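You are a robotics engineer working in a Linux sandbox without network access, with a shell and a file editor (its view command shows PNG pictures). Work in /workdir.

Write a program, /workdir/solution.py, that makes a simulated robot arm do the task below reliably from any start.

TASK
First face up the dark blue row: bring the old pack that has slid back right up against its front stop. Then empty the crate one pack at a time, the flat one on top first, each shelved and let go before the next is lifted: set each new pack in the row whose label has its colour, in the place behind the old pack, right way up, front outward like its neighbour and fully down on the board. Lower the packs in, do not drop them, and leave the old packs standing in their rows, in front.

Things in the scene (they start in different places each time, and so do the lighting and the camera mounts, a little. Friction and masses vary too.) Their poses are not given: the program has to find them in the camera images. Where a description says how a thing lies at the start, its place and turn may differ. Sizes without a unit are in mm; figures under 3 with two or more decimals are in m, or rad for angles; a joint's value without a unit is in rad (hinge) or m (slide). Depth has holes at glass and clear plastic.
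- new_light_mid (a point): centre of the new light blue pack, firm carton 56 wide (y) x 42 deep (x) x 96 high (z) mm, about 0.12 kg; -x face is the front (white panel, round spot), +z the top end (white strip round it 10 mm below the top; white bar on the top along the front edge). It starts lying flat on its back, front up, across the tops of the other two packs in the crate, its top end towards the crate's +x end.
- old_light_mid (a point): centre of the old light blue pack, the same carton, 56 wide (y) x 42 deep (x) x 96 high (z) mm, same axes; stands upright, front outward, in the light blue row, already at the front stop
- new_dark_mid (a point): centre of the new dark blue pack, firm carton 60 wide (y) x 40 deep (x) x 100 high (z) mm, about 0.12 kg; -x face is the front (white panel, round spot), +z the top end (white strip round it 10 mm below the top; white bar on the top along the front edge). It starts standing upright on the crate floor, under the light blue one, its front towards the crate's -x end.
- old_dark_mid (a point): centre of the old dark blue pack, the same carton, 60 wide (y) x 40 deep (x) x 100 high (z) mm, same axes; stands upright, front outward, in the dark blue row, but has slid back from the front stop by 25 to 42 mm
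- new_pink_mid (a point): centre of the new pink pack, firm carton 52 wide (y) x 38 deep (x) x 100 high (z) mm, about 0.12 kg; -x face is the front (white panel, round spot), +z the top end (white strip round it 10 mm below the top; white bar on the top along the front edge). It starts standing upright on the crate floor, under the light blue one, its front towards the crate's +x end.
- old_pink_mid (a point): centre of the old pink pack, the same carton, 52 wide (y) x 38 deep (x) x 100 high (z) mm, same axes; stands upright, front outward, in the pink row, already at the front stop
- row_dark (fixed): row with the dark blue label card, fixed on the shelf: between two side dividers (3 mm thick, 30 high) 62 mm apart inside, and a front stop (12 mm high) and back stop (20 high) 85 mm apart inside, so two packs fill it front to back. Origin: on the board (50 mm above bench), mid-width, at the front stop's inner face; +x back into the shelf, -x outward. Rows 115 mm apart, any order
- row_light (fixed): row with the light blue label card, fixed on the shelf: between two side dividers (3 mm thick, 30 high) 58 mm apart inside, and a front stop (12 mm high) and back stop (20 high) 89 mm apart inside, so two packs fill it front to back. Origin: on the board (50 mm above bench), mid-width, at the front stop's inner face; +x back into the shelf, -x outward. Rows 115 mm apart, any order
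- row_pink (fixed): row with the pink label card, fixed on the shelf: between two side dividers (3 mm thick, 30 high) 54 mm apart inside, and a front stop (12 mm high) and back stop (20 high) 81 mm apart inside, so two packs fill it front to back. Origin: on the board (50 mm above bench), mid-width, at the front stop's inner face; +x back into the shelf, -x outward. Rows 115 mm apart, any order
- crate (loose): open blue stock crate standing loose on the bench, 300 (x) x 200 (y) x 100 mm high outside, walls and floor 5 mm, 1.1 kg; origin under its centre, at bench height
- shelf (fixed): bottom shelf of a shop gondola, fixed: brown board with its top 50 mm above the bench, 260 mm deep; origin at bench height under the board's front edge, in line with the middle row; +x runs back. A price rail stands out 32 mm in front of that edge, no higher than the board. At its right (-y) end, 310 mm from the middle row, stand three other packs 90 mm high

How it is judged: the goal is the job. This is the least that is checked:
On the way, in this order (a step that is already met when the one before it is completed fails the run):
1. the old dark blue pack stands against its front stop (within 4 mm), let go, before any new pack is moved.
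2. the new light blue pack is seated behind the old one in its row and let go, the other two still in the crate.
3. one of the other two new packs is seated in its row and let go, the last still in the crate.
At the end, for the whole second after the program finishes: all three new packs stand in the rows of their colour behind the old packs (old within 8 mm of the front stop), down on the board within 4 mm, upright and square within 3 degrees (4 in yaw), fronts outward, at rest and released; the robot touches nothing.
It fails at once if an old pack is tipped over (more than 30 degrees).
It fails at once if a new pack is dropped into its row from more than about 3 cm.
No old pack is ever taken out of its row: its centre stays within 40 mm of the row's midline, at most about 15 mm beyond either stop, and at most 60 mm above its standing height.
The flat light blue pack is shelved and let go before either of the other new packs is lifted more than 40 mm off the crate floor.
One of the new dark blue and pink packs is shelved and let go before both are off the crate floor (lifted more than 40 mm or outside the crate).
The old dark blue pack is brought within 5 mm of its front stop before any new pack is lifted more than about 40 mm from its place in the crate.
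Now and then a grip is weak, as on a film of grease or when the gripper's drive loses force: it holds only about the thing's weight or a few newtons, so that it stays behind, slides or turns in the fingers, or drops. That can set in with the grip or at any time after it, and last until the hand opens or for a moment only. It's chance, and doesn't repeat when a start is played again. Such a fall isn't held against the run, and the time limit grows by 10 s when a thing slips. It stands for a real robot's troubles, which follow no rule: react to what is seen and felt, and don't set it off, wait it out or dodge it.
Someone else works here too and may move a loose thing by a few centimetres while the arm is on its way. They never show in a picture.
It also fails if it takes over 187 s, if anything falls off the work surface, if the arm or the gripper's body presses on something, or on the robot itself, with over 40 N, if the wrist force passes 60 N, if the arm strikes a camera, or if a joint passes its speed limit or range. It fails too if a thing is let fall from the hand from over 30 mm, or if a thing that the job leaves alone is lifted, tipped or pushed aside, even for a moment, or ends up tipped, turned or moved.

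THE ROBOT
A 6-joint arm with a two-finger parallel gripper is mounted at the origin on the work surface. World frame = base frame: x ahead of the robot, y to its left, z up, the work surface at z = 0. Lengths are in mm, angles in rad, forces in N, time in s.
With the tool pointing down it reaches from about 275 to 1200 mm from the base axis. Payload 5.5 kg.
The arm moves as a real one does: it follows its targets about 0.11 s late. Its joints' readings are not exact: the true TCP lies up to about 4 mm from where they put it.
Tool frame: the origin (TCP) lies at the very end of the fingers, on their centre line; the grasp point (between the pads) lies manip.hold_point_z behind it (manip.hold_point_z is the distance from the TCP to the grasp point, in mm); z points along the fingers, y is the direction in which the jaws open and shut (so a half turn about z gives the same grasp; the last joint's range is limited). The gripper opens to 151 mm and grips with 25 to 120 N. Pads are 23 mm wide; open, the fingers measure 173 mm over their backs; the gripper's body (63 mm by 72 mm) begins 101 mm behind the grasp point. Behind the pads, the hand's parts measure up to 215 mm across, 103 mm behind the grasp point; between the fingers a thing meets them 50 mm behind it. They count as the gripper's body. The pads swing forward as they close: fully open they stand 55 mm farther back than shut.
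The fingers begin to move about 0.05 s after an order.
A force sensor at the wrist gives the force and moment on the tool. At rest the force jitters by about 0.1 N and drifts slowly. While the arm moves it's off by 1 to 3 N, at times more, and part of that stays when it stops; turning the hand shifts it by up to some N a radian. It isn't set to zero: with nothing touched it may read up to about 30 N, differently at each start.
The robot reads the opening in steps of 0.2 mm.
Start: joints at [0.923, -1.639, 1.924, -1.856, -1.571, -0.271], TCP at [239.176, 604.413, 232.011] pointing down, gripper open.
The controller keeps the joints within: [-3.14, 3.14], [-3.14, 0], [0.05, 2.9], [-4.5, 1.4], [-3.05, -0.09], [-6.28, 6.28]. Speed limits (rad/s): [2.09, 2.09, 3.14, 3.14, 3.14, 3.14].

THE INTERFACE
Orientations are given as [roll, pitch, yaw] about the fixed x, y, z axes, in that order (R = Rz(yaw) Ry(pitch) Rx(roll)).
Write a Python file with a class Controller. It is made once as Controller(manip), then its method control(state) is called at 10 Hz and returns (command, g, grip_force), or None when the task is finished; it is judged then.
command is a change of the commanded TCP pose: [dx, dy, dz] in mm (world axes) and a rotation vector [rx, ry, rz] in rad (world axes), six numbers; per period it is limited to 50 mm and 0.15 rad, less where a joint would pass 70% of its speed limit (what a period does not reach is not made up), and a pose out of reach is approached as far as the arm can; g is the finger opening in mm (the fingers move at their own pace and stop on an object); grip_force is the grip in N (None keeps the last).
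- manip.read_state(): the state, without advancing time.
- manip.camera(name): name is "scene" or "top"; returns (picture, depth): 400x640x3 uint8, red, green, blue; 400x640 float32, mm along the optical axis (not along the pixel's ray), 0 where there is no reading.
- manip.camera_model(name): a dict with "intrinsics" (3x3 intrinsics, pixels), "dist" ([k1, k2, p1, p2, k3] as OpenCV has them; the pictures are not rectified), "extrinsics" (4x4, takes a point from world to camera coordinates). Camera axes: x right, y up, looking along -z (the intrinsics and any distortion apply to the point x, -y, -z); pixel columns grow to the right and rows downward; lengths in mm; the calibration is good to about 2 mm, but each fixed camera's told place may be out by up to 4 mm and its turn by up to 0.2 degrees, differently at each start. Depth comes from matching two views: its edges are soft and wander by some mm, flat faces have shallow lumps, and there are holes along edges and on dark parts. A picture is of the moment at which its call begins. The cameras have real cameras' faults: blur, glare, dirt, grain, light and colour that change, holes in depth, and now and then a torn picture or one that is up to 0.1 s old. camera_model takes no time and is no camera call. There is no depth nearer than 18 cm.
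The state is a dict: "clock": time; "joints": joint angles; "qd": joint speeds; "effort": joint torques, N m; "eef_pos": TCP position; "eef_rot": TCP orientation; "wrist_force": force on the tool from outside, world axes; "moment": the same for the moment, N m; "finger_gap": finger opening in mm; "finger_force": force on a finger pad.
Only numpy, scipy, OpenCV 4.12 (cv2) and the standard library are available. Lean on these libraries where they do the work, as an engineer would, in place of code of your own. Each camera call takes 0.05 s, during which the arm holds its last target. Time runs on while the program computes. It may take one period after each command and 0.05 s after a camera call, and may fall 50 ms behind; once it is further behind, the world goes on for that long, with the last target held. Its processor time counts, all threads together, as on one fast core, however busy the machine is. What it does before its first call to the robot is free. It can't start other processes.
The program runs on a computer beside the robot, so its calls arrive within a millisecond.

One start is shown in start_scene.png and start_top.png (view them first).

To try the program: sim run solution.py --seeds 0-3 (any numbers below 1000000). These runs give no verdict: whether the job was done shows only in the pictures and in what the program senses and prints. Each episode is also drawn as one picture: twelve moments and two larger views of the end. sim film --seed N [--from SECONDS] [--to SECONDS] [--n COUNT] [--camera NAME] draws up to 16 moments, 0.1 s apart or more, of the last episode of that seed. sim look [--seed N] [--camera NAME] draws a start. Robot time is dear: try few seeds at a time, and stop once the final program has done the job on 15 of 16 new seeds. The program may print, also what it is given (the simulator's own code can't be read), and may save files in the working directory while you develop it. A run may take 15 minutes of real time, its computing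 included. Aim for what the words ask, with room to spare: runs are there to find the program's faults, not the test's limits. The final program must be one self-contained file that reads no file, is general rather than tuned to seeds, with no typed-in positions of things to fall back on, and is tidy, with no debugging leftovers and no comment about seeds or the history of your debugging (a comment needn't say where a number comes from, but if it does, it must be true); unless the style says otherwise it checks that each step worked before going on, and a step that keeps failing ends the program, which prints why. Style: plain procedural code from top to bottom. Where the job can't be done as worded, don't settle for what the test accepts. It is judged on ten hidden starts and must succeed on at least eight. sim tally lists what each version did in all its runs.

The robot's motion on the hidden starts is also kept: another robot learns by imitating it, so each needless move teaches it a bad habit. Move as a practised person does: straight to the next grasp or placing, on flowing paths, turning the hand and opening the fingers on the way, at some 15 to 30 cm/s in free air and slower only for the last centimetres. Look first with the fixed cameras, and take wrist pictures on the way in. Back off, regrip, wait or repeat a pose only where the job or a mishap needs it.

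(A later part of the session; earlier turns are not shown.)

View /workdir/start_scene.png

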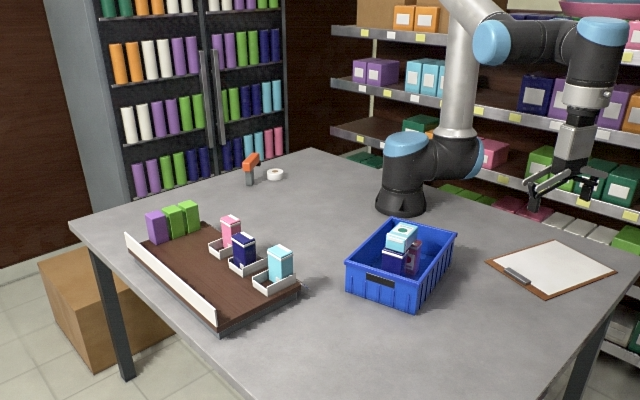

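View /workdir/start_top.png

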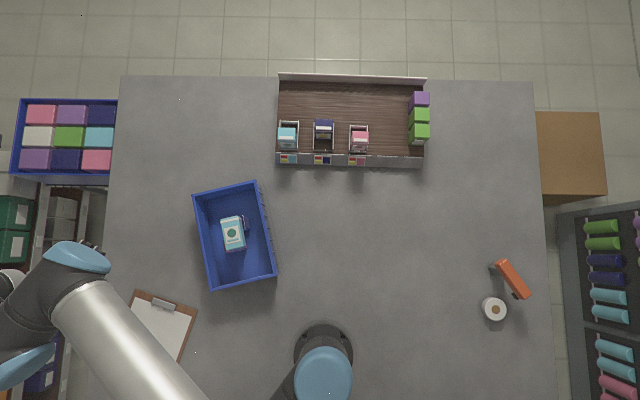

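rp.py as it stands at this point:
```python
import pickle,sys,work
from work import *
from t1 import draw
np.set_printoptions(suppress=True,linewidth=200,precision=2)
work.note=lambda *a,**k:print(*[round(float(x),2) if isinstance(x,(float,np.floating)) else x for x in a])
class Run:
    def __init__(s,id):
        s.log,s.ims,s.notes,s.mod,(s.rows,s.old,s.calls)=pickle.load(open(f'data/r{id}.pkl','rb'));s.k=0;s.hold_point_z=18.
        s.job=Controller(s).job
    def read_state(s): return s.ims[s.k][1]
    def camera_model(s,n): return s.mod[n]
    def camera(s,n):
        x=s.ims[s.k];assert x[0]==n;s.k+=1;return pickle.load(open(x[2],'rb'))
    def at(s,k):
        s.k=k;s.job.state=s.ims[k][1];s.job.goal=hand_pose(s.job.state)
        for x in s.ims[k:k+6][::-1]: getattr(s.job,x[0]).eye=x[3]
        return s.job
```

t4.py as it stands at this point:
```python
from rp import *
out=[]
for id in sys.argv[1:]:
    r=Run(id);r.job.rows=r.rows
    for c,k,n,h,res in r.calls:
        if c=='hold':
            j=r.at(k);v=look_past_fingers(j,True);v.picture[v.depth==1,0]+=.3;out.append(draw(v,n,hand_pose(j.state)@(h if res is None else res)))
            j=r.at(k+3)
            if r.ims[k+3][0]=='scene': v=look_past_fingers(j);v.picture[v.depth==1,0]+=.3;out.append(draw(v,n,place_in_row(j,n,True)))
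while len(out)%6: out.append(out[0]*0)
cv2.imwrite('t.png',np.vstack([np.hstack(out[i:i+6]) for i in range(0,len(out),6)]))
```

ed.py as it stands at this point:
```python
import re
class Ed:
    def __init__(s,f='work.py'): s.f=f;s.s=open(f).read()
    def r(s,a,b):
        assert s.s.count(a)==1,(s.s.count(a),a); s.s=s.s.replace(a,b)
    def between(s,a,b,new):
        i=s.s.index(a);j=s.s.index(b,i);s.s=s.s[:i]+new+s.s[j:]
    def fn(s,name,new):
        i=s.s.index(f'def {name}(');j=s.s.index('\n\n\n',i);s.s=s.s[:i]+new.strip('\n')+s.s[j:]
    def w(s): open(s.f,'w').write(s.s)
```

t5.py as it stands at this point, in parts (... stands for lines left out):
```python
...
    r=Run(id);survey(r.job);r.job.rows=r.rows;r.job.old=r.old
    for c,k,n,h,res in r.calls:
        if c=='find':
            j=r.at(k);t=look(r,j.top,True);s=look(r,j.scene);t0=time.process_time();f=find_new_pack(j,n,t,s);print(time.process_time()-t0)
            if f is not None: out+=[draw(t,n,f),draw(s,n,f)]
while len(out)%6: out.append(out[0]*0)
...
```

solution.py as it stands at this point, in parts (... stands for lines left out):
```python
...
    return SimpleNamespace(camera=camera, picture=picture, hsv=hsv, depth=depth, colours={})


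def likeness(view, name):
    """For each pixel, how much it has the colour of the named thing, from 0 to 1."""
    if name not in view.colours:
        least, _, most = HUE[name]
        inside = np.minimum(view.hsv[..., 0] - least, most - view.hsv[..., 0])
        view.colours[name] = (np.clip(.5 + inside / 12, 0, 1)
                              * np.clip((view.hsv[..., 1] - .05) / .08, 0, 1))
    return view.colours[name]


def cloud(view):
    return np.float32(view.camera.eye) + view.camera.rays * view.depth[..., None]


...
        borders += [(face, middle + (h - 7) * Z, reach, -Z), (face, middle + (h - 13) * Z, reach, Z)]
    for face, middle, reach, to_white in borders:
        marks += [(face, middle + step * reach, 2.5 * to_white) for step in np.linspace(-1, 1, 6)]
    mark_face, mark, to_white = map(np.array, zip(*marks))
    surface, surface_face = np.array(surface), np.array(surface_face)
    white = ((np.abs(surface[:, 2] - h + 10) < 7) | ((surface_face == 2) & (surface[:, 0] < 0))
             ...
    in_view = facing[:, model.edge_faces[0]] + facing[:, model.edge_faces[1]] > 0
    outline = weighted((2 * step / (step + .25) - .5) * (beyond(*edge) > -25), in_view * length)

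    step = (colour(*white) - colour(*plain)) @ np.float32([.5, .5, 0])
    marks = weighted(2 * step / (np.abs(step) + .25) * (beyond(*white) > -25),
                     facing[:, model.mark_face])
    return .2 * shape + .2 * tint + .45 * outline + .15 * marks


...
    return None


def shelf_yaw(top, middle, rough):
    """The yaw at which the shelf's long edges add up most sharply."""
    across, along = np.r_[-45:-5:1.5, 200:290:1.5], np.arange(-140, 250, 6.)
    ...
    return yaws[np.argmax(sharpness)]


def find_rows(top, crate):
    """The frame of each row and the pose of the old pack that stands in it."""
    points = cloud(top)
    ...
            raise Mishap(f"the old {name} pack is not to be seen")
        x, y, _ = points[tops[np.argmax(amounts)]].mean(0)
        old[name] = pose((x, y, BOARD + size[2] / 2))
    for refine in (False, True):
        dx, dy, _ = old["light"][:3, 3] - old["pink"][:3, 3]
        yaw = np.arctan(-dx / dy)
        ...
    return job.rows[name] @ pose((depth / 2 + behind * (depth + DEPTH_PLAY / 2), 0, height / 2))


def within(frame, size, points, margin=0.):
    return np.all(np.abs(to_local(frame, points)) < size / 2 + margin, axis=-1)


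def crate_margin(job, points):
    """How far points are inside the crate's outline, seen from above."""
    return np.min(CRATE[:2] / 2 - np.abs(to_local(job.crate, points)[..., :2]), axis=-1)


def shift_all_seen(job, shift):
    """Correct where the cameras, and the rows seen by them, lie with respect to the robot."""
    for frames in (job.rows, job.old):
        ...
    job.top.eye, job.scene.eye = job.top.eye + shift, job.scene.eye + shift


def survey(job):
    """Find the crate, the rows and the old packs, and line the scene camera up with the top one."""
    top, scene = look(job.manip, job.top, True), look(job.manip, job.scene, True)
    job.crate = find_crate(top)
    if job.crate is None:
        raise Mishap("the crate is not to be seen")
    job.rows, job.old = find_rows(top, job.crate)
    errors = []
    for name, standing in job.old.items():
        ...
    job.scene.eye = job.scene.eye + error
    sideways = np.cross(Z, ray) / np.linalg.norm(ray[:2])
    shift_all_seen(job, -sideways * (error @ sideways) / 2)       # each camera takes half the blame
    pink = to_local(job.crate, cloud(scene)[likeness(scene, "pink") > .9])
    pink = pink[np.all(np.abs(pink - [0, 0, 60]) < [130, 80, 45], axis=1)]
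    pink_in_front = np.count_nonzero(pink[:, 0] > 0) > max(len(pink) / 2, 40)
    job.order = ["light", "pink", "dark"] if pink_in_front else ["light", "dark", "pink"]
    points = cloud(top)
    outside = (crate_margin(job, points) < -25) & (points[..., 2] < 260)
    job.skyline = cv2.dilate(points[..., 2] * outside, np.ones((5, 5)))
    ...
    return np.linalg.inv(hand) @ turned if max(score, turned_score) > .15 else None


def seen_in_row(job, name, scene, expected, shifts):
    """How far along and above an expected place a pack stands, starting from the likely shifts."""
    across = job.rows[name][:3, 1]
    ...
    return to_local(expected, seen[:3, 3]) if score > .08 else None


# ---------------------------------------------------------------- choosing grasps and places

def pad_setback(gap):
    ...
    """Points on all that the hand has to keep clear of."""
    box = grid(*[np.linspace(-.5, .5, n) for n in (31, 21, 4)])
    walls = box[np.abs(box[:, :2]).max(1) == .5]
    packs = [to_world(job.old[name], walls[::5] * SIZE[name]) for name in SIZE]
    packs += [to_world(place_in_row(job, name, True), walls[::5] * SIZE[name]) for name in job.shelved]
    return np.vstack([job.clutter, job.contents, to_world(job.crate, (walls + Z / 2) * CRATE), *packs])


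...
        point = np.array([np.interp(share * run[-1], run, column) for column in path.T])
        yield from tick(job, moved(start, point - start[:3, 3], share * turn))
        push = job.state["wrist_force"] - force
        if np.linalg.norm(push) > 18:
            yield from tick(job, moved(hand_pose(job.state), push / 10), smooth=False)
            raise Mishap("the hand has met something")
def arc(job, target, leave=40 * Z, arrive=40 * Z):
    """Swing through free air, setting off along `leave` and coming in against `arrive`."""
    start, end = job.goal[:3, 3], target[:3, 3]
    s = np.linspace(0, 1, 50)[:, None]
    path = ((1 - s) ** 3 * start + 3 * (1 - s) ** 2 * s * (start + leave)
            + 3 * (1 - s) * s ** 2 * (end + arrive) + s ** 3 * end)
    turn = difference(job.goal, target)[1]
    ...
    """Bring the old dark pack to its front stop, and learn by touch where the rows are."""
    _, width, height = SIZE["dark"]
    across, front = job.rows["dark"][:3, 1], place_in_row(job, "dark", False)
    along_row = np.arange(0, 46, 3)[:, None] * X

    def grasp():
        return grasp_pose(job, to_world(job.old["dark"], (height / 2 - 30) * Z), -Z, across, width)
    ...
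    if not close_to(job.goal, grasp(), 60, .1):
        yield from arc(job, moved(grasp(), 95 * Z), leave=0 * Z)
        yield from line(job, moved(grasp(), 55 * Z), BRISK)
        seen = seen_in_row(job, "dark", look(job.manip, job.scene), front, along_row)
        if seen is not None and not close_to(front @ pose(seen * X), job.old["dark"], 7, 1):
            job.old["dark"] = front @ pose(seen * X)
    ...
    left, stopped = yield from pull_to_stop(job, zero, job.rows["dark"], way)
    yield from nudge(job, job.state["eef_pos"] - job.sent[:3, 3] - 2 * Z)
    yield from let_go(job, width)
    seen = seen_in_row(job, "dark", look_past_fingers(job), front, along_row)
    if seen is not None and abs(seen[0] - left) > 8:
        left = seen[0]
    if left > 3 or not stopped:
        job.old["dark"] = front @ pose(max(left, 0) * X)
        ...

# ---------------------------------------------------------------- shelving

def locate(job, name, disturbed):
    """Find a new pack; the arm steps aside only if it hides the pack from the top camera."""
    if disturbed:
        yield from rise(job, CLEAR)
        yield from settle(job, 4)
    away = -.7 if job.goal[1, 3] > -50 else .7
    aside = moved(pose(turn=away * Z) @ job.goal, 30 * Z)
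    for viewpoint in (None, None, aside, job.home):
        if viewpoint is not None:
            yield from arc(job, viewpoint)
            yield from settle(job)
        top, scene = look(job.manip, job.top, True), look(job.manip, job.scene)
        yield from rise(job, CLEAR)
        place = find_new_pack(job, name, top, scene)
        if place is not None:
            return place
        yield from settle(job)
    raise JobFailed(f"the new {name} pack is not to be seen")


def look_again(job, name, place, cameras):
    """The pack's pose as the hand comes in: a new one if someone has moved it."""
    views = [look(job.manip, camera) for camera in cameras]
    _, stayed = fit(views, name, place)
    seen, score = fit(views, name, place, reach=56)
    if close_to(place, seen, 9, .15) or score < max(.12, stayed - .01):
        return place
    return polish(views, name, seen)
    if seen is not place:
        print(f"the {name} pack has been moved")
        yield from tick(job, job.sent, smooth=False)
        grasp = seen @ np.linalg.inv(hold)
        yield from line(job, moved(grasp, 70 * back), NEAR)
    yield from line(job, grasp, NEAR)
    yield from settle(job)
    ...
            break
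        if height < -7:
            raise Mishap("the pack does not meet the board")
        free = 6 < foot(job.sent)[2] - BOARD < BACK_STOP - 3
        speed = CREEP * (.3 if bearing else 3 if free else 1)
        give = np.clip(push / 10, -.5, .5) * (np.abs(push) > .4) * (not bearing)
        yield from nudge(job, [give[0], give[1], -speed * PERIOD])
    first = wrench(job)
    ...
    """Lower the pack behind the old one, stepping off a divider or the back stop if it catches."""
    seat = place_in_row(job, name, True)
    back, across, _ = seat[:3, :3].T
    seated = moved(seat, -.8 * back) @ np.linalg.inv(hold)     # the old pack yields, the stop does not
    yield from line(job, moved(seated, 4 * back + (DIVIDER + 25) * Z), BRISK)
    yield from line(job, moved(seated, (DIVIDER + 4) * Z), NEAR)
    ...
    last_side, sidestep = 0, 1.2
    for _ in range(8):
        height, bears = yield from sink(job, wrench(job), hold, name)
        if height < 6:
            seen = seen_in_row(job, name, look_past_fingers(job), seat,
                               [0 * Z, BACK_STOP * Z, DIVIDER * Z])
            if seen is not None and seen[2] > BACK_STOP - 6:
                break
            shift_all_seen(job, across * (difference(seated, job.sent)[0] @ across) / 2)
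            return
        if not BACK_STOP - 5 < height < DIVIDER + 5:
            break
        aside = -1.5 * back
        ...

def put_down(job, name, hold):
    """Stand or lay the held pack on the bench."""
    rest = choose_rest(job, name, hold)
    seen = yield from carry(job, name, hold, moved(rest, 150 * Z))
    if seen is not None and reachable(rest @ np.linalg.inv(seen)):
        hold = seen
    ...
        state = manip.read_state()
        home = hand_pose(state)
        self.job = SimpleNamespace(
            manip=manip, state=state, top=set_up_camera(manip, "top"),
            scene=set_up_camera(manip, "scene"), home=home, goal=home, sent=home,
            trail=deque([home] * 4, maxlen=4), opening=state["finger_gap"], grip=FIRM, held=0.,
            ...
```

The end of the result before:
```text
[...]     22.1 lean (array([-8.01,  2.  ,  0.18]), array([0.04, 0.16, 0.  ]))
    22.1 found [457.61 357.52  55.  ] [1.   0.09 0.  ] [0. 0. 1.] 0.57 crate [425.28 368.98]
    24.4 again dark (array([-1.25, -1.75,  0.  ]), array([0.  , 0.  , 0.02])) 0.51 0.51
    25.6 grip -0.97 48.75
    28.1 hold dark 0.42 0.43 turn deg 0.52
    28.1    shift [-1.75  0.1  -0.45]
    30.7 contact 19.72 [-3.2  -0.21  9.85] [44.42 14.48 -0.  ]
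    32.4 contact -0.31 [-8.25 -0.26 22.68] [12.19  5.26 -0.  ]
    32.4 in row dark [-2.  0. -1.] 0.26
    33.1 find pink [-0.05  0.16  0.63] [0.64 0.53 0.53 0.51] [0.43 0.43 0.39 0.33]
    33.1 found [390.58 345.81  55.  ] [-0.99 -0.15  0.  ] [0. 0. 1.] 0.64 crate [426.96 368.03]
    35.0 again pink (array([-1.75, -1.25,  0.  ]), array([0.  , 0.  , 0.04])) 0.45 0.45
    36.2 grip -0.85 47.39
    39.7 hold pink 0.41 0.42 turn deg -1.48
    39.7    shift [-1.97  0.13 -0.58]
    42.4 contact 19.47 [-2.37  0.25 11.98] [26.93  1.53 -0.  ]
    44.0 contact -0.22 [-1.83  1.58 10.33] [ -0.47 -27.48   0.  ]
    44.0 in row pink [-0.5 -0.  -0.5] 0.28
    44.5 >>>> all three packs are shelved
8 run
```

```bash
cd /workdir; cat > t6.py <<'E'
from rp import *
out=[]
for id in sys.argv[1:]:
    r=Run(id)
    for c,k,n,h,res in r.calls:
        if c=='find' and n!='dark':
            j=r.at(k);t=look(r,j.top,True);out.append(cv2.resize(np.uint8(np.clip(t.picture*150,0,255))[90:340,140:440,::-1],None,fx=1.5,fy=1.5))
while len(out)%4: out.append(out[0]*0)
cv2.imwrite('t.png',np.vstack([np.hstack(out[i:i+4]) for i in range(0,len(out),4)]))
E
python3 t6.py 305032 303984 316574; cp t.png s.png; python3 t4.py 305032 303984 316574
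```

View /workdir/s.png

View /workdir/t.png

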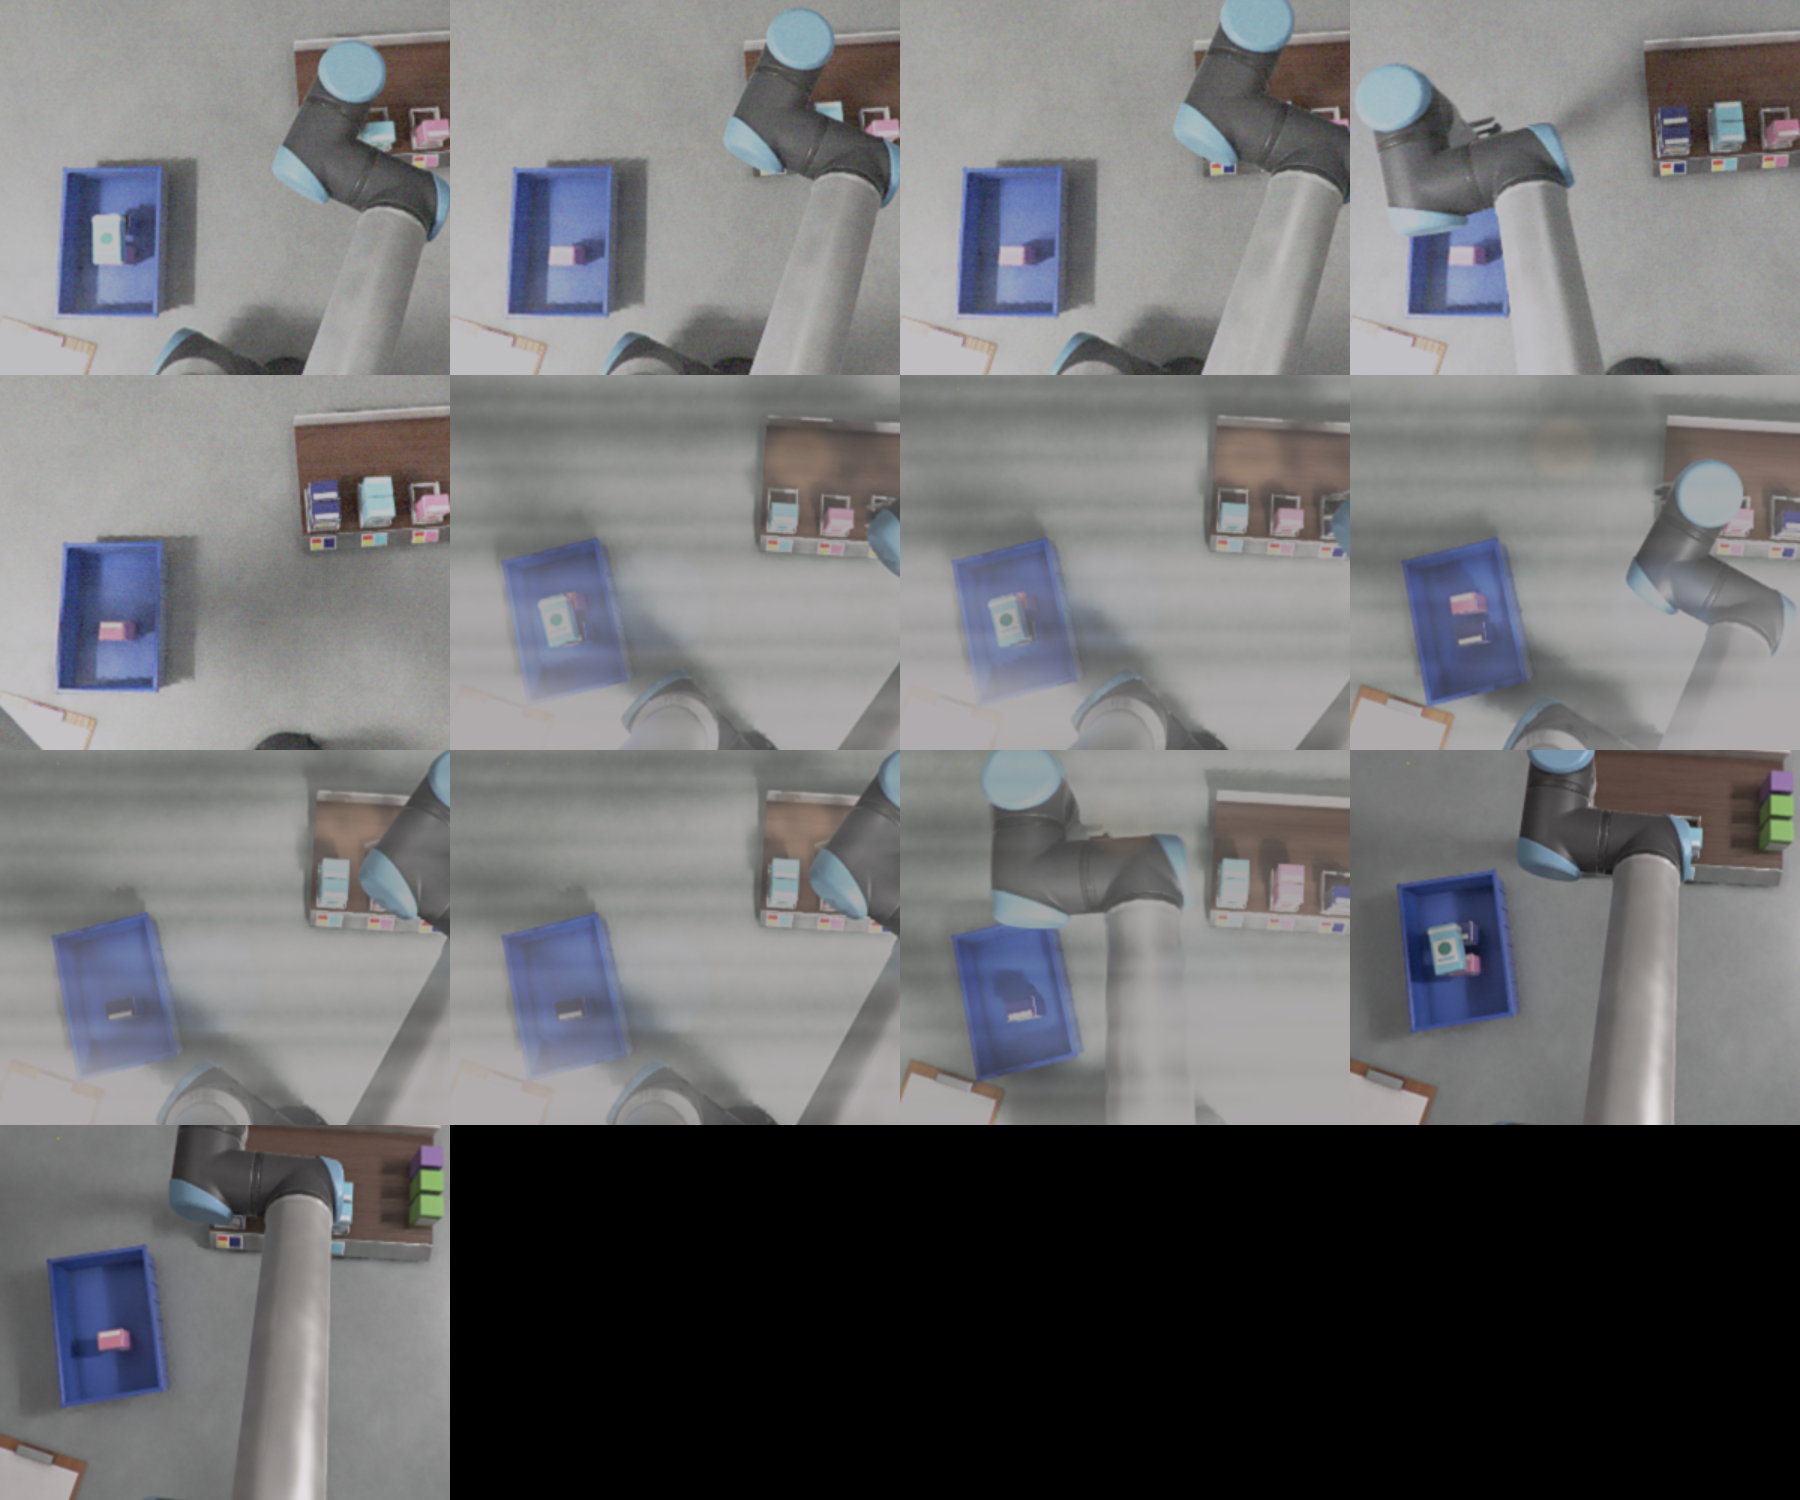

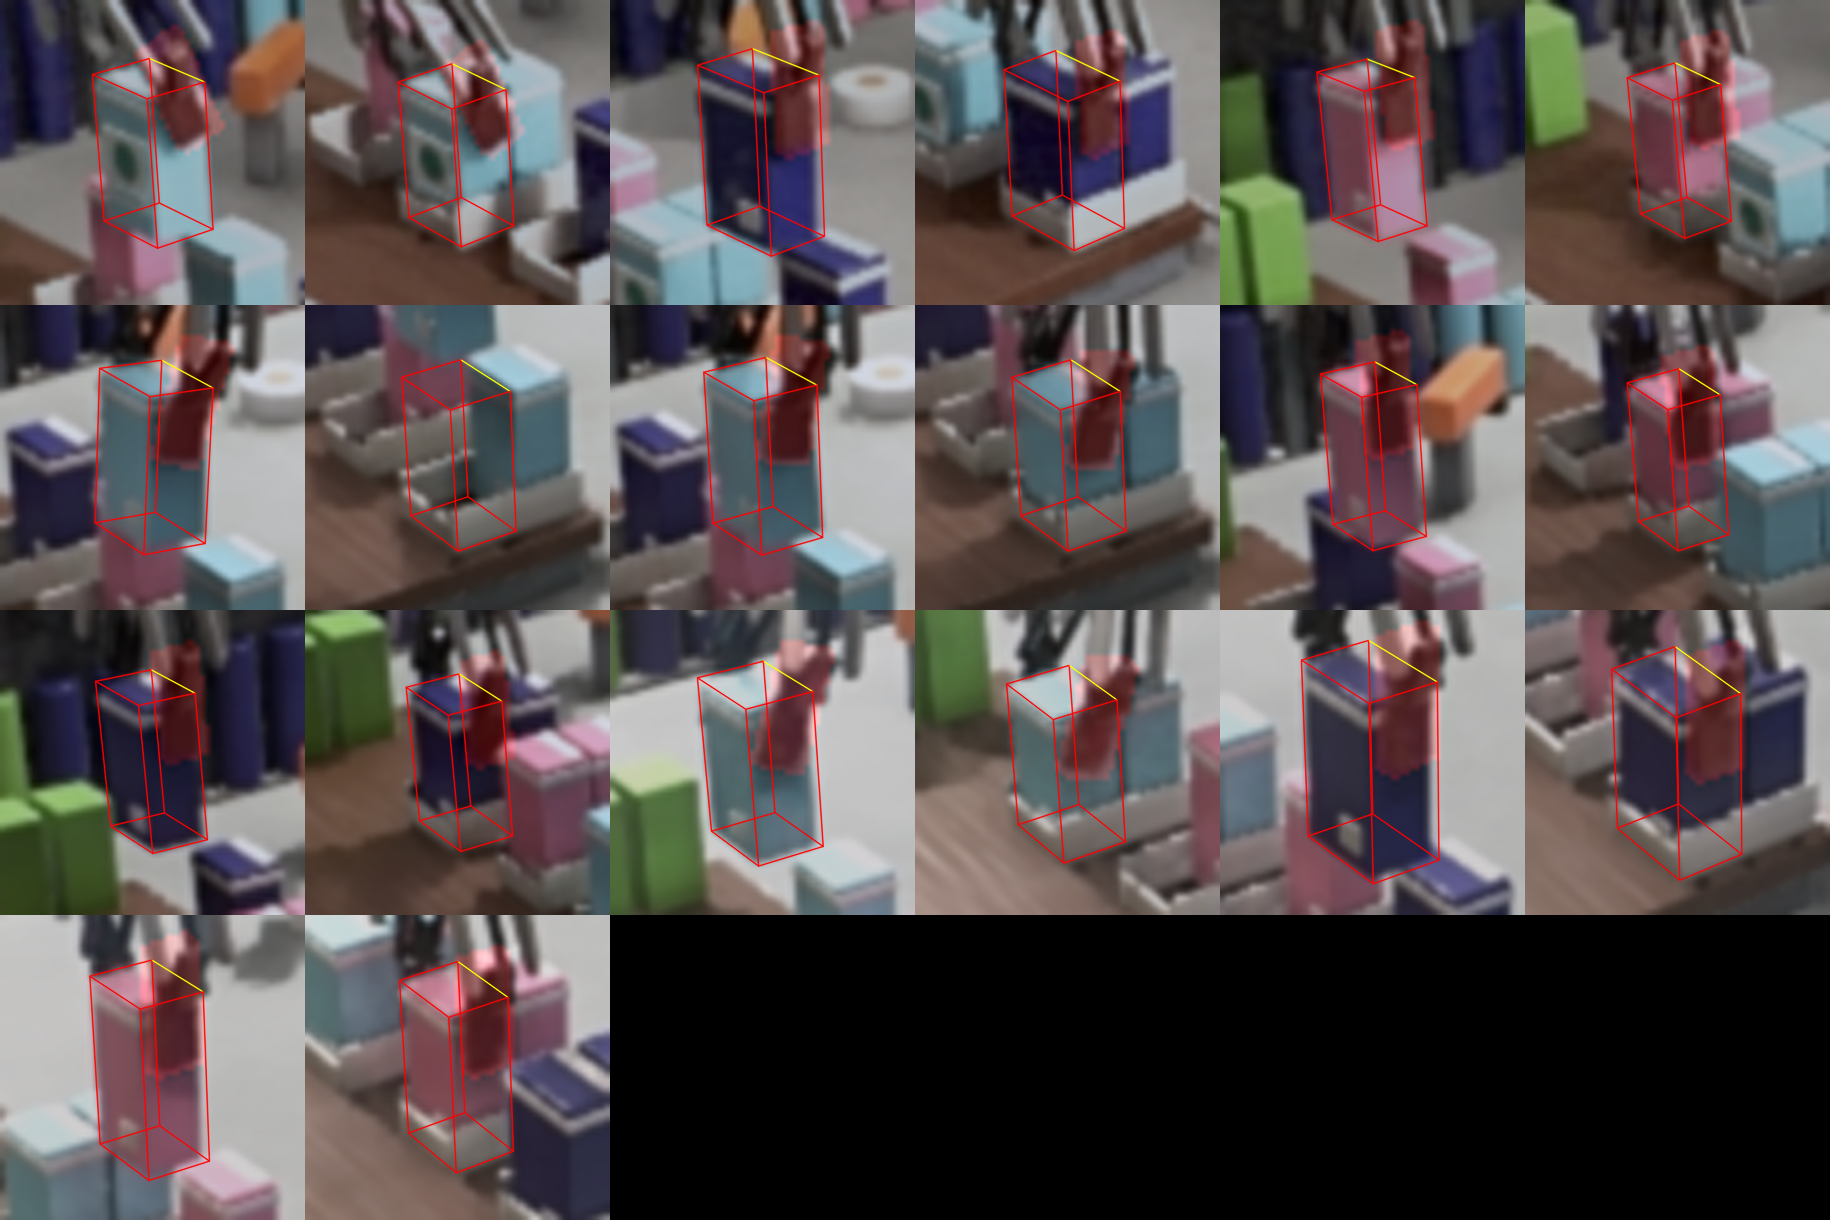

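```bash
cd /workdir; python3 - <<'E'
from ed import *
e=Ed()
e.fn('likeness','''
def likeness(view, name):
    """How much each pixel has the named thing's colour: 1 it has, 0 it has not, 0.5 can't tell."""
    if name not in view.colours:
        least, _, most = HUE[name]
        hue, saturation, value = cv2.split(view.hsv)
        match = np.clip(.5 + np.minimum(hue - least, most - hue) / 12, 0, 1)
        coloured = np.clip((saturation - .05) / .08, 0, 1)
        washed_out = np.float32(value > .8) * (.5 if name in ("light", "pink") else 0)
        view.colours[name] = coloured * match + (1 - coloured) * washed_out
    return view.colours[name]
''')
e.r('''    mark_face, mark, to_white =''','''    for angle in np.linspace(0, 2 * np.pi, 14, endpoint=False):
        outward = np.array([0, np.cos(angle), np.sin(angle)])
        marks.append((3, -d * X + 13 * outward, 2.5 * outward))
    mark_face, mark, to_white =''')
e.fn('weighted','''
def weighted(values, weights, doubt=1e-6):
    return (values * weights).sum(1) / (weights.sum(1) + doubt)
''')
e.r("np.float32([.5, .5, 0])","np.float32([.4, .4, .2])")
e.r("(np.abs(step) + .25)","(np.abs(step) + .2)")
e.r("facing[:, model.mark_face])","facing[:, model.mark_face], doubt=12)")
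e.r("+ .15 * marks","+ .22 * marks")
e.between('def find_rows(','    for refine in','''def find_rows(top, scene, crate):
    """The frame of each row and the pose of the old pack that stands in it."""
    points = np.array([cloud(top), cloud(scene)])
    tops = [points[0][blob].mean(0)[:2]
            for blob in blobs((np.abs(points[0, ..., 2] - 148) < 18) & top.camera.bench, least=80)]
    tops = [xy for xy in tops if np.hypot(*xy) > 350 and crate_margin(crate, np.r_[xy, 0]) < 0]
    high = np.abs(points[..., 2] - 125) < 35
    near = cdist(np.reshape(tops, (-1, 2)), points[high][:, :2]) < 45
    old = {}
    for name, size in SIZE.items():
        coloured = np.array([(likeness(view, name) > .7) * (name != "dark" or view.picture[..., 0] < .7)
                             * np.exp(-((view.hsv[..., 0] - HUE[name][1]) / 30) ** 2)
                             for view in (top, scene)])
        amounts = near @ coloured[high]
        note('amounts', name, amounts, quiet=True)
        if max(amounts, default=0) < 25:
            raise Mishap(f"the old {name} pack is not to be seen")
        old[name] = pose((*tops[np.argmax(amounts)], BOARD + size[2] / 2))
''')
e.r("find_rows(top, job.crate)","find_rows(top, scene, job.crate)")
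i=e.s.index('def crate_margin');j=e.s.index('def shift_all_seen');cm=e.s[i:j];e.s=e.s[:i]+e.s[j:]
e.r('def shelf_yaw(',cm.replace('(job, points)','(crate, points)').replace('job.crate','crate')+'def shelf_yaw(')
e.s=e.s.replace('crate_margin(job,','crate_margin(job.crate,')
e.r('''    pink = to_local(job.crate, cloud(scene)''','''    expect_packs(job, job.crate[:3, 0])
    pink = to_local(job.crate, cloud(scene)''')
e.r('def survey(job):','''def expect_packs(job, ahead):
    """Note how the new packs are packed in a crate whose +x end lies in the given direction."""
    frame = pose(job.crate[:3, 3], np.arctan2(ahead[1], ahead[0]) * Z)
    standing = CRATE_FLOOR + SIZE["dark"][2] / 2
    lying = CRATE_FLOOR + SIZE["dark"][2] + SIZE["light"][0] / 2
    job.last = {"light": frame @ pose(lying * Z, np.pi / 2 * Y), "dark": frame @ pose(standing * Z),
                "pink": frame @ pose(standing * Z, np.pi * Z)}


def survey(job):''')
e.fn('find_new_pack','''
def resting_fits(job, name, top, seen):
    """A fit of the pack lying on its back, lying on its side and standing, to a patch of points."""
    height = np.percentile(seen[:, 2], 75, method="nearest")
    middle = seen[np.abs(seen[:, 2] - height) < 12].mean(0)
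    in_crate = crate_margin(job.crate, middle) > 0
    floors = (CRATE_FLOOR, CRATE_FLOOR + SIZE["dark"][2]) if in_crate else (0, BOARD)
    steps = grid([-8, 0, 8], [-8, 0, 8], np.linspace(0, 2 * np.pi, 20, endpoint=False))
    fits = []
    for thickness, lying in zip(SIZE[name], np.pi / 2 * np.array([Y, X, 0 * Z])):
        floor = height - thickness
        if floor > floors[0] - 15:
            floor = next((known for known in floors if abs(known - floor) < 10), max(floor, floors[0]))
            start = pose((*middle[:2], floor + thickness / 2), lying)
            start, _ = best_of([top], name, slid_and_turned(start, Z, steps))
            fits.append(fit([top], name, start, reach=16))
    return fits


def familiarity(last, found):
    """A bonus for lying as the pack last lay; it decides where glare has wiped out the marks."""
    shift, turn = difference(last, found)
    same_rest = np.linalg.norm(shift) < 90 and abs(shift[2]) < 5 and last[2, :3] @ found[2, :3] > .9
    return same_rest * (.15 + .1 * (np.linalg.norm(turn) < 1))


def find_new_pack(job, name, top, scene):
    """The pose of a new pack, wherever and however it lies; None if it is not clearly seen."""
    crate = find_crate(top)
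    job.crate = job.crate if crate is None else crate
    points, size = cloud(top), SIZE[name]
    arm = (points[..., 2] > 215) & (top.depth > 0)
    raised = (points[..., 2] > np.maximum(job.skyline, 6) + 16) & (points[..., 2] < 215)
    raised &= top.camera.bench
    mask = raised & (likeness(top, name) > .45)
    if name == "dark":                        # soft depth edges give the pink pack a blue fringe
        pink = cv2.erode(np.uint8(likeness(top, "pink") > .9), np.ones((3, 3)))
        mask &= cv2.dilate(pink, np.ones((9, 9))) == 0
    known = (np.abs(crate_margin(job.crate, points[mask])) < 16) & (points[mask][:, 2] < 112)
    for other, place in on_shelf(job):
        known |= within(place, SIZE[other], points[mask], 7)
    mask[mask] = ~known
    fits = [found for blob in blobs(cv2.dilate(np.uint8(mask), np.ones((3, 3))), least=110)[:3]
            for found in resting_fits(job, name, top, points[blob & mask])]
    if not fits:
        return None

    best = max(score for _, score in fits)
    flipped = [fit([top], name, found @ pose(turn=np.pi * axis))
               for found, score in fits if score > best - .12 for axis in (0 * X, X, Y, Z)]
    nearby = grid([-4, 0, 4], [-4, 0, 4], [0])
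    merits = [score + best_of([scene], name, slid_and_turned(found, Z, nearby))[1] / 2
              + familiarity(job.last[name], found) for found, score in flipped]
    found, score = flipped[np.argmax(merits)]
    note('find', name, np.array([g[1] for g in fits]), np.array([g[1] for g in flipped]), np.array(merits))
    leaning = tilted_to_depth(name, found, points[raised])
    note('lean', difference(found, leaning), quiet=close_to(found, leaning, np.inf, .15))
    if not close_to(found, leaning, np.inf, .2 + familiarity(job.last[name], found)):
        for axis in (1, 0, 2, 1, 0, 2):
            leaning, _ = fit([top, scene], name, leaning, leaning[:3, axis])
        found, score = best_of([top], name, np.array([found, leaning]))
    left, upper, wide, high = cv2.boundingRect(project(job.top, to_world(found, CORNERS * size))[0])
    hidden = np.count_nonzero(arm[upper:upper + high, left:left + wide]) > 20
    if hidden or score + familiarity(job.last[name], found) / 2 < CLEARLY_SEEN:
        return None
    found = polish([top], name, found, sunk=42 * (found[2, 2] > .9))
    others = points[raised]
    job.contents = others[(crate_margin(job.crate, others) > 20) & ~within(found, size, others, 14)
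                          & (others[:, 2] > lowest(name, found) + 15)]
    note('found', found[:3, 3], found[:3, 0], found[:3, 2], score, 'crate', job.crate[:2, 3])
    return found
''')
e.r('def within(','''def on_shelf(job):
    """The colour and pose of each pack that stands in a row."""
    return list(job.old.items()) + [(name, place_in_row(job, name, True)) for name in job.shelved]


def within(''')
e.between("    packs = [to_world(job.old[name]","    return np.vstack([job.clutter","    packs = [to_world(place, walls[::5] * SIZE[name]) for name, place in on_shelf(job)]\n")
e.r("order=[],","last={}, order=[],")
e.fn('locate','''
def locate(job, name, disturbed):
    """Find a new pack. The arm steps aside only if the pack can't be made out from where it is."""
    if disturbed:
        yield from rise(job, CLEAR)
        yield from settle(job, 2)
        seen, score = fit([look(job.manip, job.scene)], name, job.last[name])
        note('still there', score, difference(job.last[name], seen))
        if score > .3 and close_to(seen, job.last[name], 8, .08):
            return job.last[name]
    away = .75 if disturbed and job.goal[1, 3] < -100 else -.5
    for viewpoint in (None, None, pose(turn=away * Z) @ job.goal, job.home)[disturbed:]:
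        if viewpoint is not None:
            yield from arc(job, moved(viewpoint, max(CLEAR + 30 - viewpoint[2, 3], 0) * Z))
            yield from settle(job)
        top, scene = look(job.manip, job.top, True), look(job.manip, job.scene)
        yield from rise(job, CLEAR)
        place = find_new_pack(job, name, top, scene)
        if place is not None:
            if name == "light" and not disturbed:
                expect_packs(job, place[:3, 2])
            job.last[name] = place
            return place
        yield from settle(job)
    raise Mishap(f"the new {name} pack is not to be seen")
''')
e.r("    _, stayed = fit(views, name, place)\n","    _, stayed = best_of(views, name, slid_and_turned(place, Z, grid([-3, 0, 3], [-3, 0, 3], [0])))\n")
e.r("max(.12, stayed - .01)","max(.12, stayed + .06)")
e.r("        grasp = seen @ np.linalg.inv(hold)\n","        job.last[name], grasp = seen, seen @ np.linalg.inv(hold)\n")
e.r("    rest = choose_rest(job, name, hold)\n","    job.last[name] = rest = choose_rest(job, name, hold)\n")
e.r("    s = np.linspace(0, 1, 50)[:, None]\n","    leave, arrive = min(np.linalg.norm(end - start) / 150, 1) * np.array([leave, arrive])\n    s = np.linspace(0, 1, 50)[:, None]\n")
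e.r("if np.linalg.norm(push) > 18:",'if np.linalg.norm(push) > 18 and np.linalg.norm(job.state["wrist_force"] - job.tare) > 12:')
e.r("manip=manip, state=state,",'manip=manip, state=state, tare=state["wrist_force"],')
e.r('''        free = 6 < foot(job.sent)[2] - BOARD < BACK_STOP - 3
        speed = CREEP * (.3 if bearing else 3 if free else 1)
''','''        speed = CREEP / 3 if bearing else CREEP
''')
e.r("110., 11. ","110., 13. ")
e.between("        if height < 6:\n","            shift_all_seen(job, across * (diff",'''        if height < BACK_STOP - 5:
            if rides_high(job, name, seat):
                break
''')
e.r("if not BACK_STOP - 5 < height < DIVIDER + 5:","if height > DIVIDER + 6:")
e.r("# ---------------------------------------------------------------- choosing",'''def rides_high(job, name, seat):
    """Whether the pack has been pushed up in the fingers by a divider or the back stop."""
    scene, across = look_past_fingers(job), seat[:3, 1]
    down, *up = [fit([scene], name, moved(seat, height * Z), across, turn=0)[1]
                 for height in (0, BACK_STOP, DIVIDER)]
    note('seated', down, np.array(up))
    return max(up) > max(down + .12, .28)


# ---------------------------------------------------------------- choosing''')
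e.fn('seen_in_row','''
def slid_back(job, scene):
    """How far behind its front stop the old dark pack is seen; None if it is not seen."""
    front = place_in_row(job, "dark", False)
    places = np.array([front @ pose((x, 0, z)) for x in range(-3, 47) for z in (-1, 1)])
    seen, score = best_of([scene], "dark", places)
    note('slid back', to_local(front, seen[:3, 3]), score)
    return to_local(front, seen[:3, 3])[0] if score > .08 else None
''')
e.r('seen_in_row(job, "dark", look(job.manip, job.scene), front, along_row)','slid_back(job, look(job.manip, job.scene))')
e.r('seen_in_row(job, "dark", look_past_fingers(job), front, along_row)','slid_back(job, look_past_fingers(job))')
e.r("abs(seen[0] - left) > 8:\n        left = seen[0]","abs(seen - left) > 8:\n        left = seen")
e.r("    along_row = np.arange(0, 46, 3)[:, None] * X\n","")
e.r("moved(seat, -.8 * back)","moved(seat, -back)")
e.w()
E
sed -i 's/j=r.at(k);t=look/j=r.at(k);j.shelved=j.order[:j.order.index(n)];t=look/; s/;print(time.process_time()-t0)/;print("   cpu",round(time.process_time()-t0,2),f is not None)/' t5.py
export OPENBLAS_NUM_THREADS=1; python3 t5.py $(ls data | grep '^r' | tr -d 'r.pkl') | grep -vE '^(lean|scene err|crate)' | cut -c1-170 | sed 's/ crate.*//' | paste -sd'\n' | awk '/^(found|   cpu)/{printf " | %s",$0;next}{printf "\n%s",$0}'
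```

```text

amounts light [  0.  596.9   0.    0.    0.    0. ]
amounts dark [396.31   0.     0.     0.     0.     0.  ]
amounts pink [  0.33   0.     2.53   0.   512.56  14.01]
find light [ 0.9   0.57  0.5   0.01  0.02 -0.06 -0.    0.09] [0.9  0.8  0.69 0.79] [1.52 1.31 1.01 1.11] | found [418.6  405.41 126.  ] [ 0. -0. -1.] [ 0.99 -0.12  0.  ] 0.9 |    cpu 0.13 True
find pink [-0.09  0.14  0.65  0.    0.06 -0.01] [0.65 0.56 0.56 0.53] [1.25 0.9  0.85 0.98] | found [449.75 384.    55.  ] [-0.99  0.12  0.  ] [0. 0. 1.] 0.65 |    cpu 0.1 True
find dark [0.07 0.25 0.63] [0.64 0.43 0.43 0.41] [1.17 0.61 0.61 0.77] | found [385.53 397.39  55.  ] [ 0.96 -0.27  0.  ] [0. 0. 1.] 0.64 |    cpu 0.07 True
amounts light [  0.    0.    0.  421.2   0.    0. ]
amounts dark [214.33   0.     0.     0.83   0.     0.  ]
amounts pink [  2.15   4.46   0.     0.87 402.13  25.94]
find light [0.46 0.31 0.21] [0.46 0.34 0.3  0.39] [0.93 0.68 0.5  0.6 ] | found [329.29 367.3  126.  ] [ 0.  0. -1.] [0.96 0.28 0.  ] 0.46 |    cpu 0.08 True
find light [ 0.52  0.33  0.29 -0.07  0.    0.01] [0.52 0.36 0.36 0.43] [0.98 0.71 0.55 0.63] | found [329.24 367.61 126.  ] [ 0.  0. -1.] [0.96 0.27 0.  ] 0.52 |    cpu 0.12 True
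find pink [ 0.    0.01  0.02 -0.09  0.12  0.57  0.02  0.02] [0.57 0.48 0.48 0.46] [1.02 0.68 0.62 0.74] | found [366.25 368.84  55.  ] [-0.98 -0.17  0.  ] [0. 0. 1.] 0.57 |    cpu 0.14 True
find pink [ 0.    0.   -0.01] [ 0.01  0.01  0.01  0.01  0.    0.    0.    0.   -0.01  0.    0.    0.  ] [-0.09 -0.08 -0.08 -0.08 -0.05 -0.04 -0.04 -0.05 -0.1  -0.04 -0.04 |    cpu 0.13 False |    cpu 0.01 False
find pink [0.39 0.3  0.47] [0.39 0.38 0.36 0.38 0.47 0.42 0.4  0.37] [0.58 0.57 0.53 0.55 0.67 0.61 0.59 0.53] | found [ 573.32 -211.82  100.  ] [ 1.   -0.07  0.  ] [0. 0. 1.] 0.47 |    cpu 0.09 True
find dark [0.16 0.17 0.56] [0.56 0.38 0.38 0.35] [1.13 0.62 0.62 0.78] | found [301.16 352.34  55.  ] [0.98 0.19 0.  ] [0. 0. 1.] 0.56 |    cpu 0.08 True
amounts light [  0.73 450.7    0.     0.     0.     0.  ]
amounts dark [421.55   0.     0.     0.     0.     0.  ]
amounts pink [  6.82   0.     0.   399.54  13.62   2.95]
find light [ 0.57  0.37  0.28  0.09  0.09 -0.01  0.02  0.11] [0.57 0.54 0.5  0.55] [1.   0.87 0.68 0.73] | found [354.39 351.52 126.  ] [ 0.  0. -1.] [1.   0.05 0.  ] 0.57 |    cpu 0.14 True
find dark [0.22 0.3  0.56] [0.59 0.39 0.38 0.37] [1.04 0.54 0.52 0.68] | found [386.15 350.54  55.  ] [ 0.99 -0.1   0.  ] [0. 0. 1.] 0.59 |    cpu 0.08 True
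find pink [-0.13  0.11  0.39  0.    0.02  0.03  0.04  0.03] [0.39 0.4  0.4  0.39] [0.82 0.58 0.51 0.64] | found [321.58 352.57  55.  ] [-1.    0.02  0.  ] [0. 0. 1.] 0.39 |    cpu 0.13 True
find pink [-0.1   0.08  0.42] [0.42 0.42 0.42 0.4 ] [0.85 0.59 0.52 0.66] | found [321.73 352.57  55.  ] [-1.    0.03  0.  ] [0. 0. 1.] 0.42 |    cpu 0.07 True
find pink [0.12 0.27 0.4 ] [0.4  0.42 0.42 0.43] [0.66 0.54 0.59 0.85] | found [321.6  352.77  55.  ] [-1.    0.03  0.  ] [0. 0. 1.] 0.43 |    cpu 0.07 True
find pink [-0.06  0.18  0.62] [0.62 0.54 0.54 0.53] [0.96 0.66 0.6  0.72] | found [321.18 352.47  55.  ] [-1.    0.03  0.  ] [0. 0. 1.] 0.62 |    cpu 0.07 True
amounts light [515.07   0.     0.     0.     0.     0.  ]
amounts dark [  0.   439.02   0.     0.     0.     0.  ]
amounts pink [  0.     3.61  19.62   0.     3.18 371.65]
find light [0.8  0.51 0.4  0.07 0.05 0.17] [0.8  0.61 0.56 0.65] [1.3  1.01 0.8  0.88] | found [353.39 341.24 126.  ] [ 0. -0. -1.] [ 1. -0.  0.] 0.8 |    cpu 0.12 True
find pink [0.28 0.21 0.63] [0.63 0.57 0.57 0.54] [1.14 0.81 0.74 0.85] | found [386.66 336.11  55.  ] [-1.  0.  0.] [0. 0. 1.] 0.63 |    cpu 0.08 True
find dark [0.23 0.36 0.65] [0.65 0.43 0.43 0.37] [1.25 0.69 0.67 0.81] | found [323.26 337.96  55.  ] [1.   0.04 0.  ] [0. 0. 1.] 0.65 |    cpu 0.07 True
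amounts light [  0.   355.73   0.     0.     0.     0.  ]
amounts dark [274.76   0.     0.     0.94   0.94   0.  ]
amounts pink [ 34.06   0.     0.     2.95  45.41 474.89]
find light [ 0.79  0.53  0.46 -0.03 -0.    0.07] [0.79 0.65 0.6  0.67] [1.28 1.04 0.83 0.9 ] | found [418.01 365.05 126.  ] [ 0.  0. -1.] [0.97 0.23 0.  ] 0.79 |    cpu 0.11 True
find dark [0.21 0.21 0.55] [0.55 0.36 0.35 0.35] [1.03 0.51 0.48 0.65] | found [457.62 357.51  55.  ] [1.   0.09 0.  ] [0. 0. 1.] 0.55 |    cpu 0.08 True
find pink [-0.01  0.16  0.63] [0.63 0.52 0.52 0.52] [1.12 0.76 0.72 0.84] | found [390.58 345.81  55.  ] [-0.99 -0.15  0.  ] [0. 0. 1.] 0.63 |    cpu 0.07 True
amounts light [  0.   379.04   0.     0.     0.  ]
amounts dark [  0.    0.  283.1   0.    0. ]
amounts pink [  0.     0.    10.19  66.36 493.42]
find light [ 0.9   0.62  0.57 -0.14  0.    0.07 -0.01  0.08] [0.9  0.75 0.64 0.78] [1.41 1.15 0.89 1.03] | found [351.46 324.29 126.  ] [ 0. -0. -1.] [ 0.98 -0.21  0.  ] 0.9 |    cpu 0.13 True
find pink [0.04 0.31 0.82 0.02 0.06] [0.82 0.7  0.7  0.69] [1.29 0.9  0.86 0.99] | found [383.99 333.71  55.  ] [-0.99  0.16  0.  ] [0. 0. 1.] 0.82 |    cpu 0.09 True
find dark [0.19 0.29 0.62] [0.62 0.39 0.39 0.36] [1.13 0.59 0.57 0.71] | found [315.06 331.16  55.  ] [ 0.97 -0.23  0.  ] [0. 0. 1.] 0.62 |    cpu 0.07 True
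amounts light [546.76   0.     0.     0.     0.     0.  ]
amounts dark [  0.    0.  465.2   0.    0.    0. ]
amounts pink [  0.   594.73   0.2    2.21   0.    20.58]
find light [ 0.88  0.61  0.47  0.12 -0.01  0.12] [0.88 0.74 0.63 0.78] [1.4  1.15 0.88 1.02] | found [510.49 349.35 126.  ] [ 0.  0. -1.] [1.   0.04 0.  ] 0.88 |    cpu 0.1 True
find dark [0.21 0.23 0.64] [0.64 0.46 0.44 0.4 ] [1.21 0.69 0.64 0.8 ] | found [542.46 362.25  55.  ] [1.   0.02 0.  ] [0. 0. 1.] 0.64 |    cpu 0.07 True
find pink [-0.02  0.18  0.69  0.07  0.08] [0.69 0.58 0.59 0.56] [1.18 0.82 0.76 0.86] | found [478.84 346.04  55.  ] [-0.99 -0.1   0.  ] [0. 0. 1.] 0.69 |    cpu 0.09 True
amounts light [  0.    0.    0.    0.  465.6   0. ]
amounts dark [376.99   0.     0.     0.     0.     0.  ]
amounts pink [  7.49   0.     4.67  26.92   0.73 480.33]
find light [ 0.89  0.59  0.56 -0.13  0.02  0.02] [0.89 0.74 0.7  0.79] [1.37 1.12 0.91 1.  ] | found [335.6  364.57 126.  ] [ 0.  0. -1.] [1.   0.05 0.  ] 0.89 |    cpu 0.1 True
find dark [0.25 0.3  0.66 0.11 0.14] [0.66 0.45 0.45 0.44] [1.2  0.69 0.66 0.79] | found [369.57 365.38  55.  ] [1.   0.03 0.  ] [0. 0. 1.] 0.66 |    cpu 0.09 True
find pink [0.   0.24 0.74 0.02 0.04] [0.74 0.64 0.64 0.63] [1.15 0.81 0.77 0.9 ] | found [309.48 356.85  55.  ] [-1.    0.06  0.  ] [0. 0. 1.] 0.74 |    cpu 0.09 True
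```

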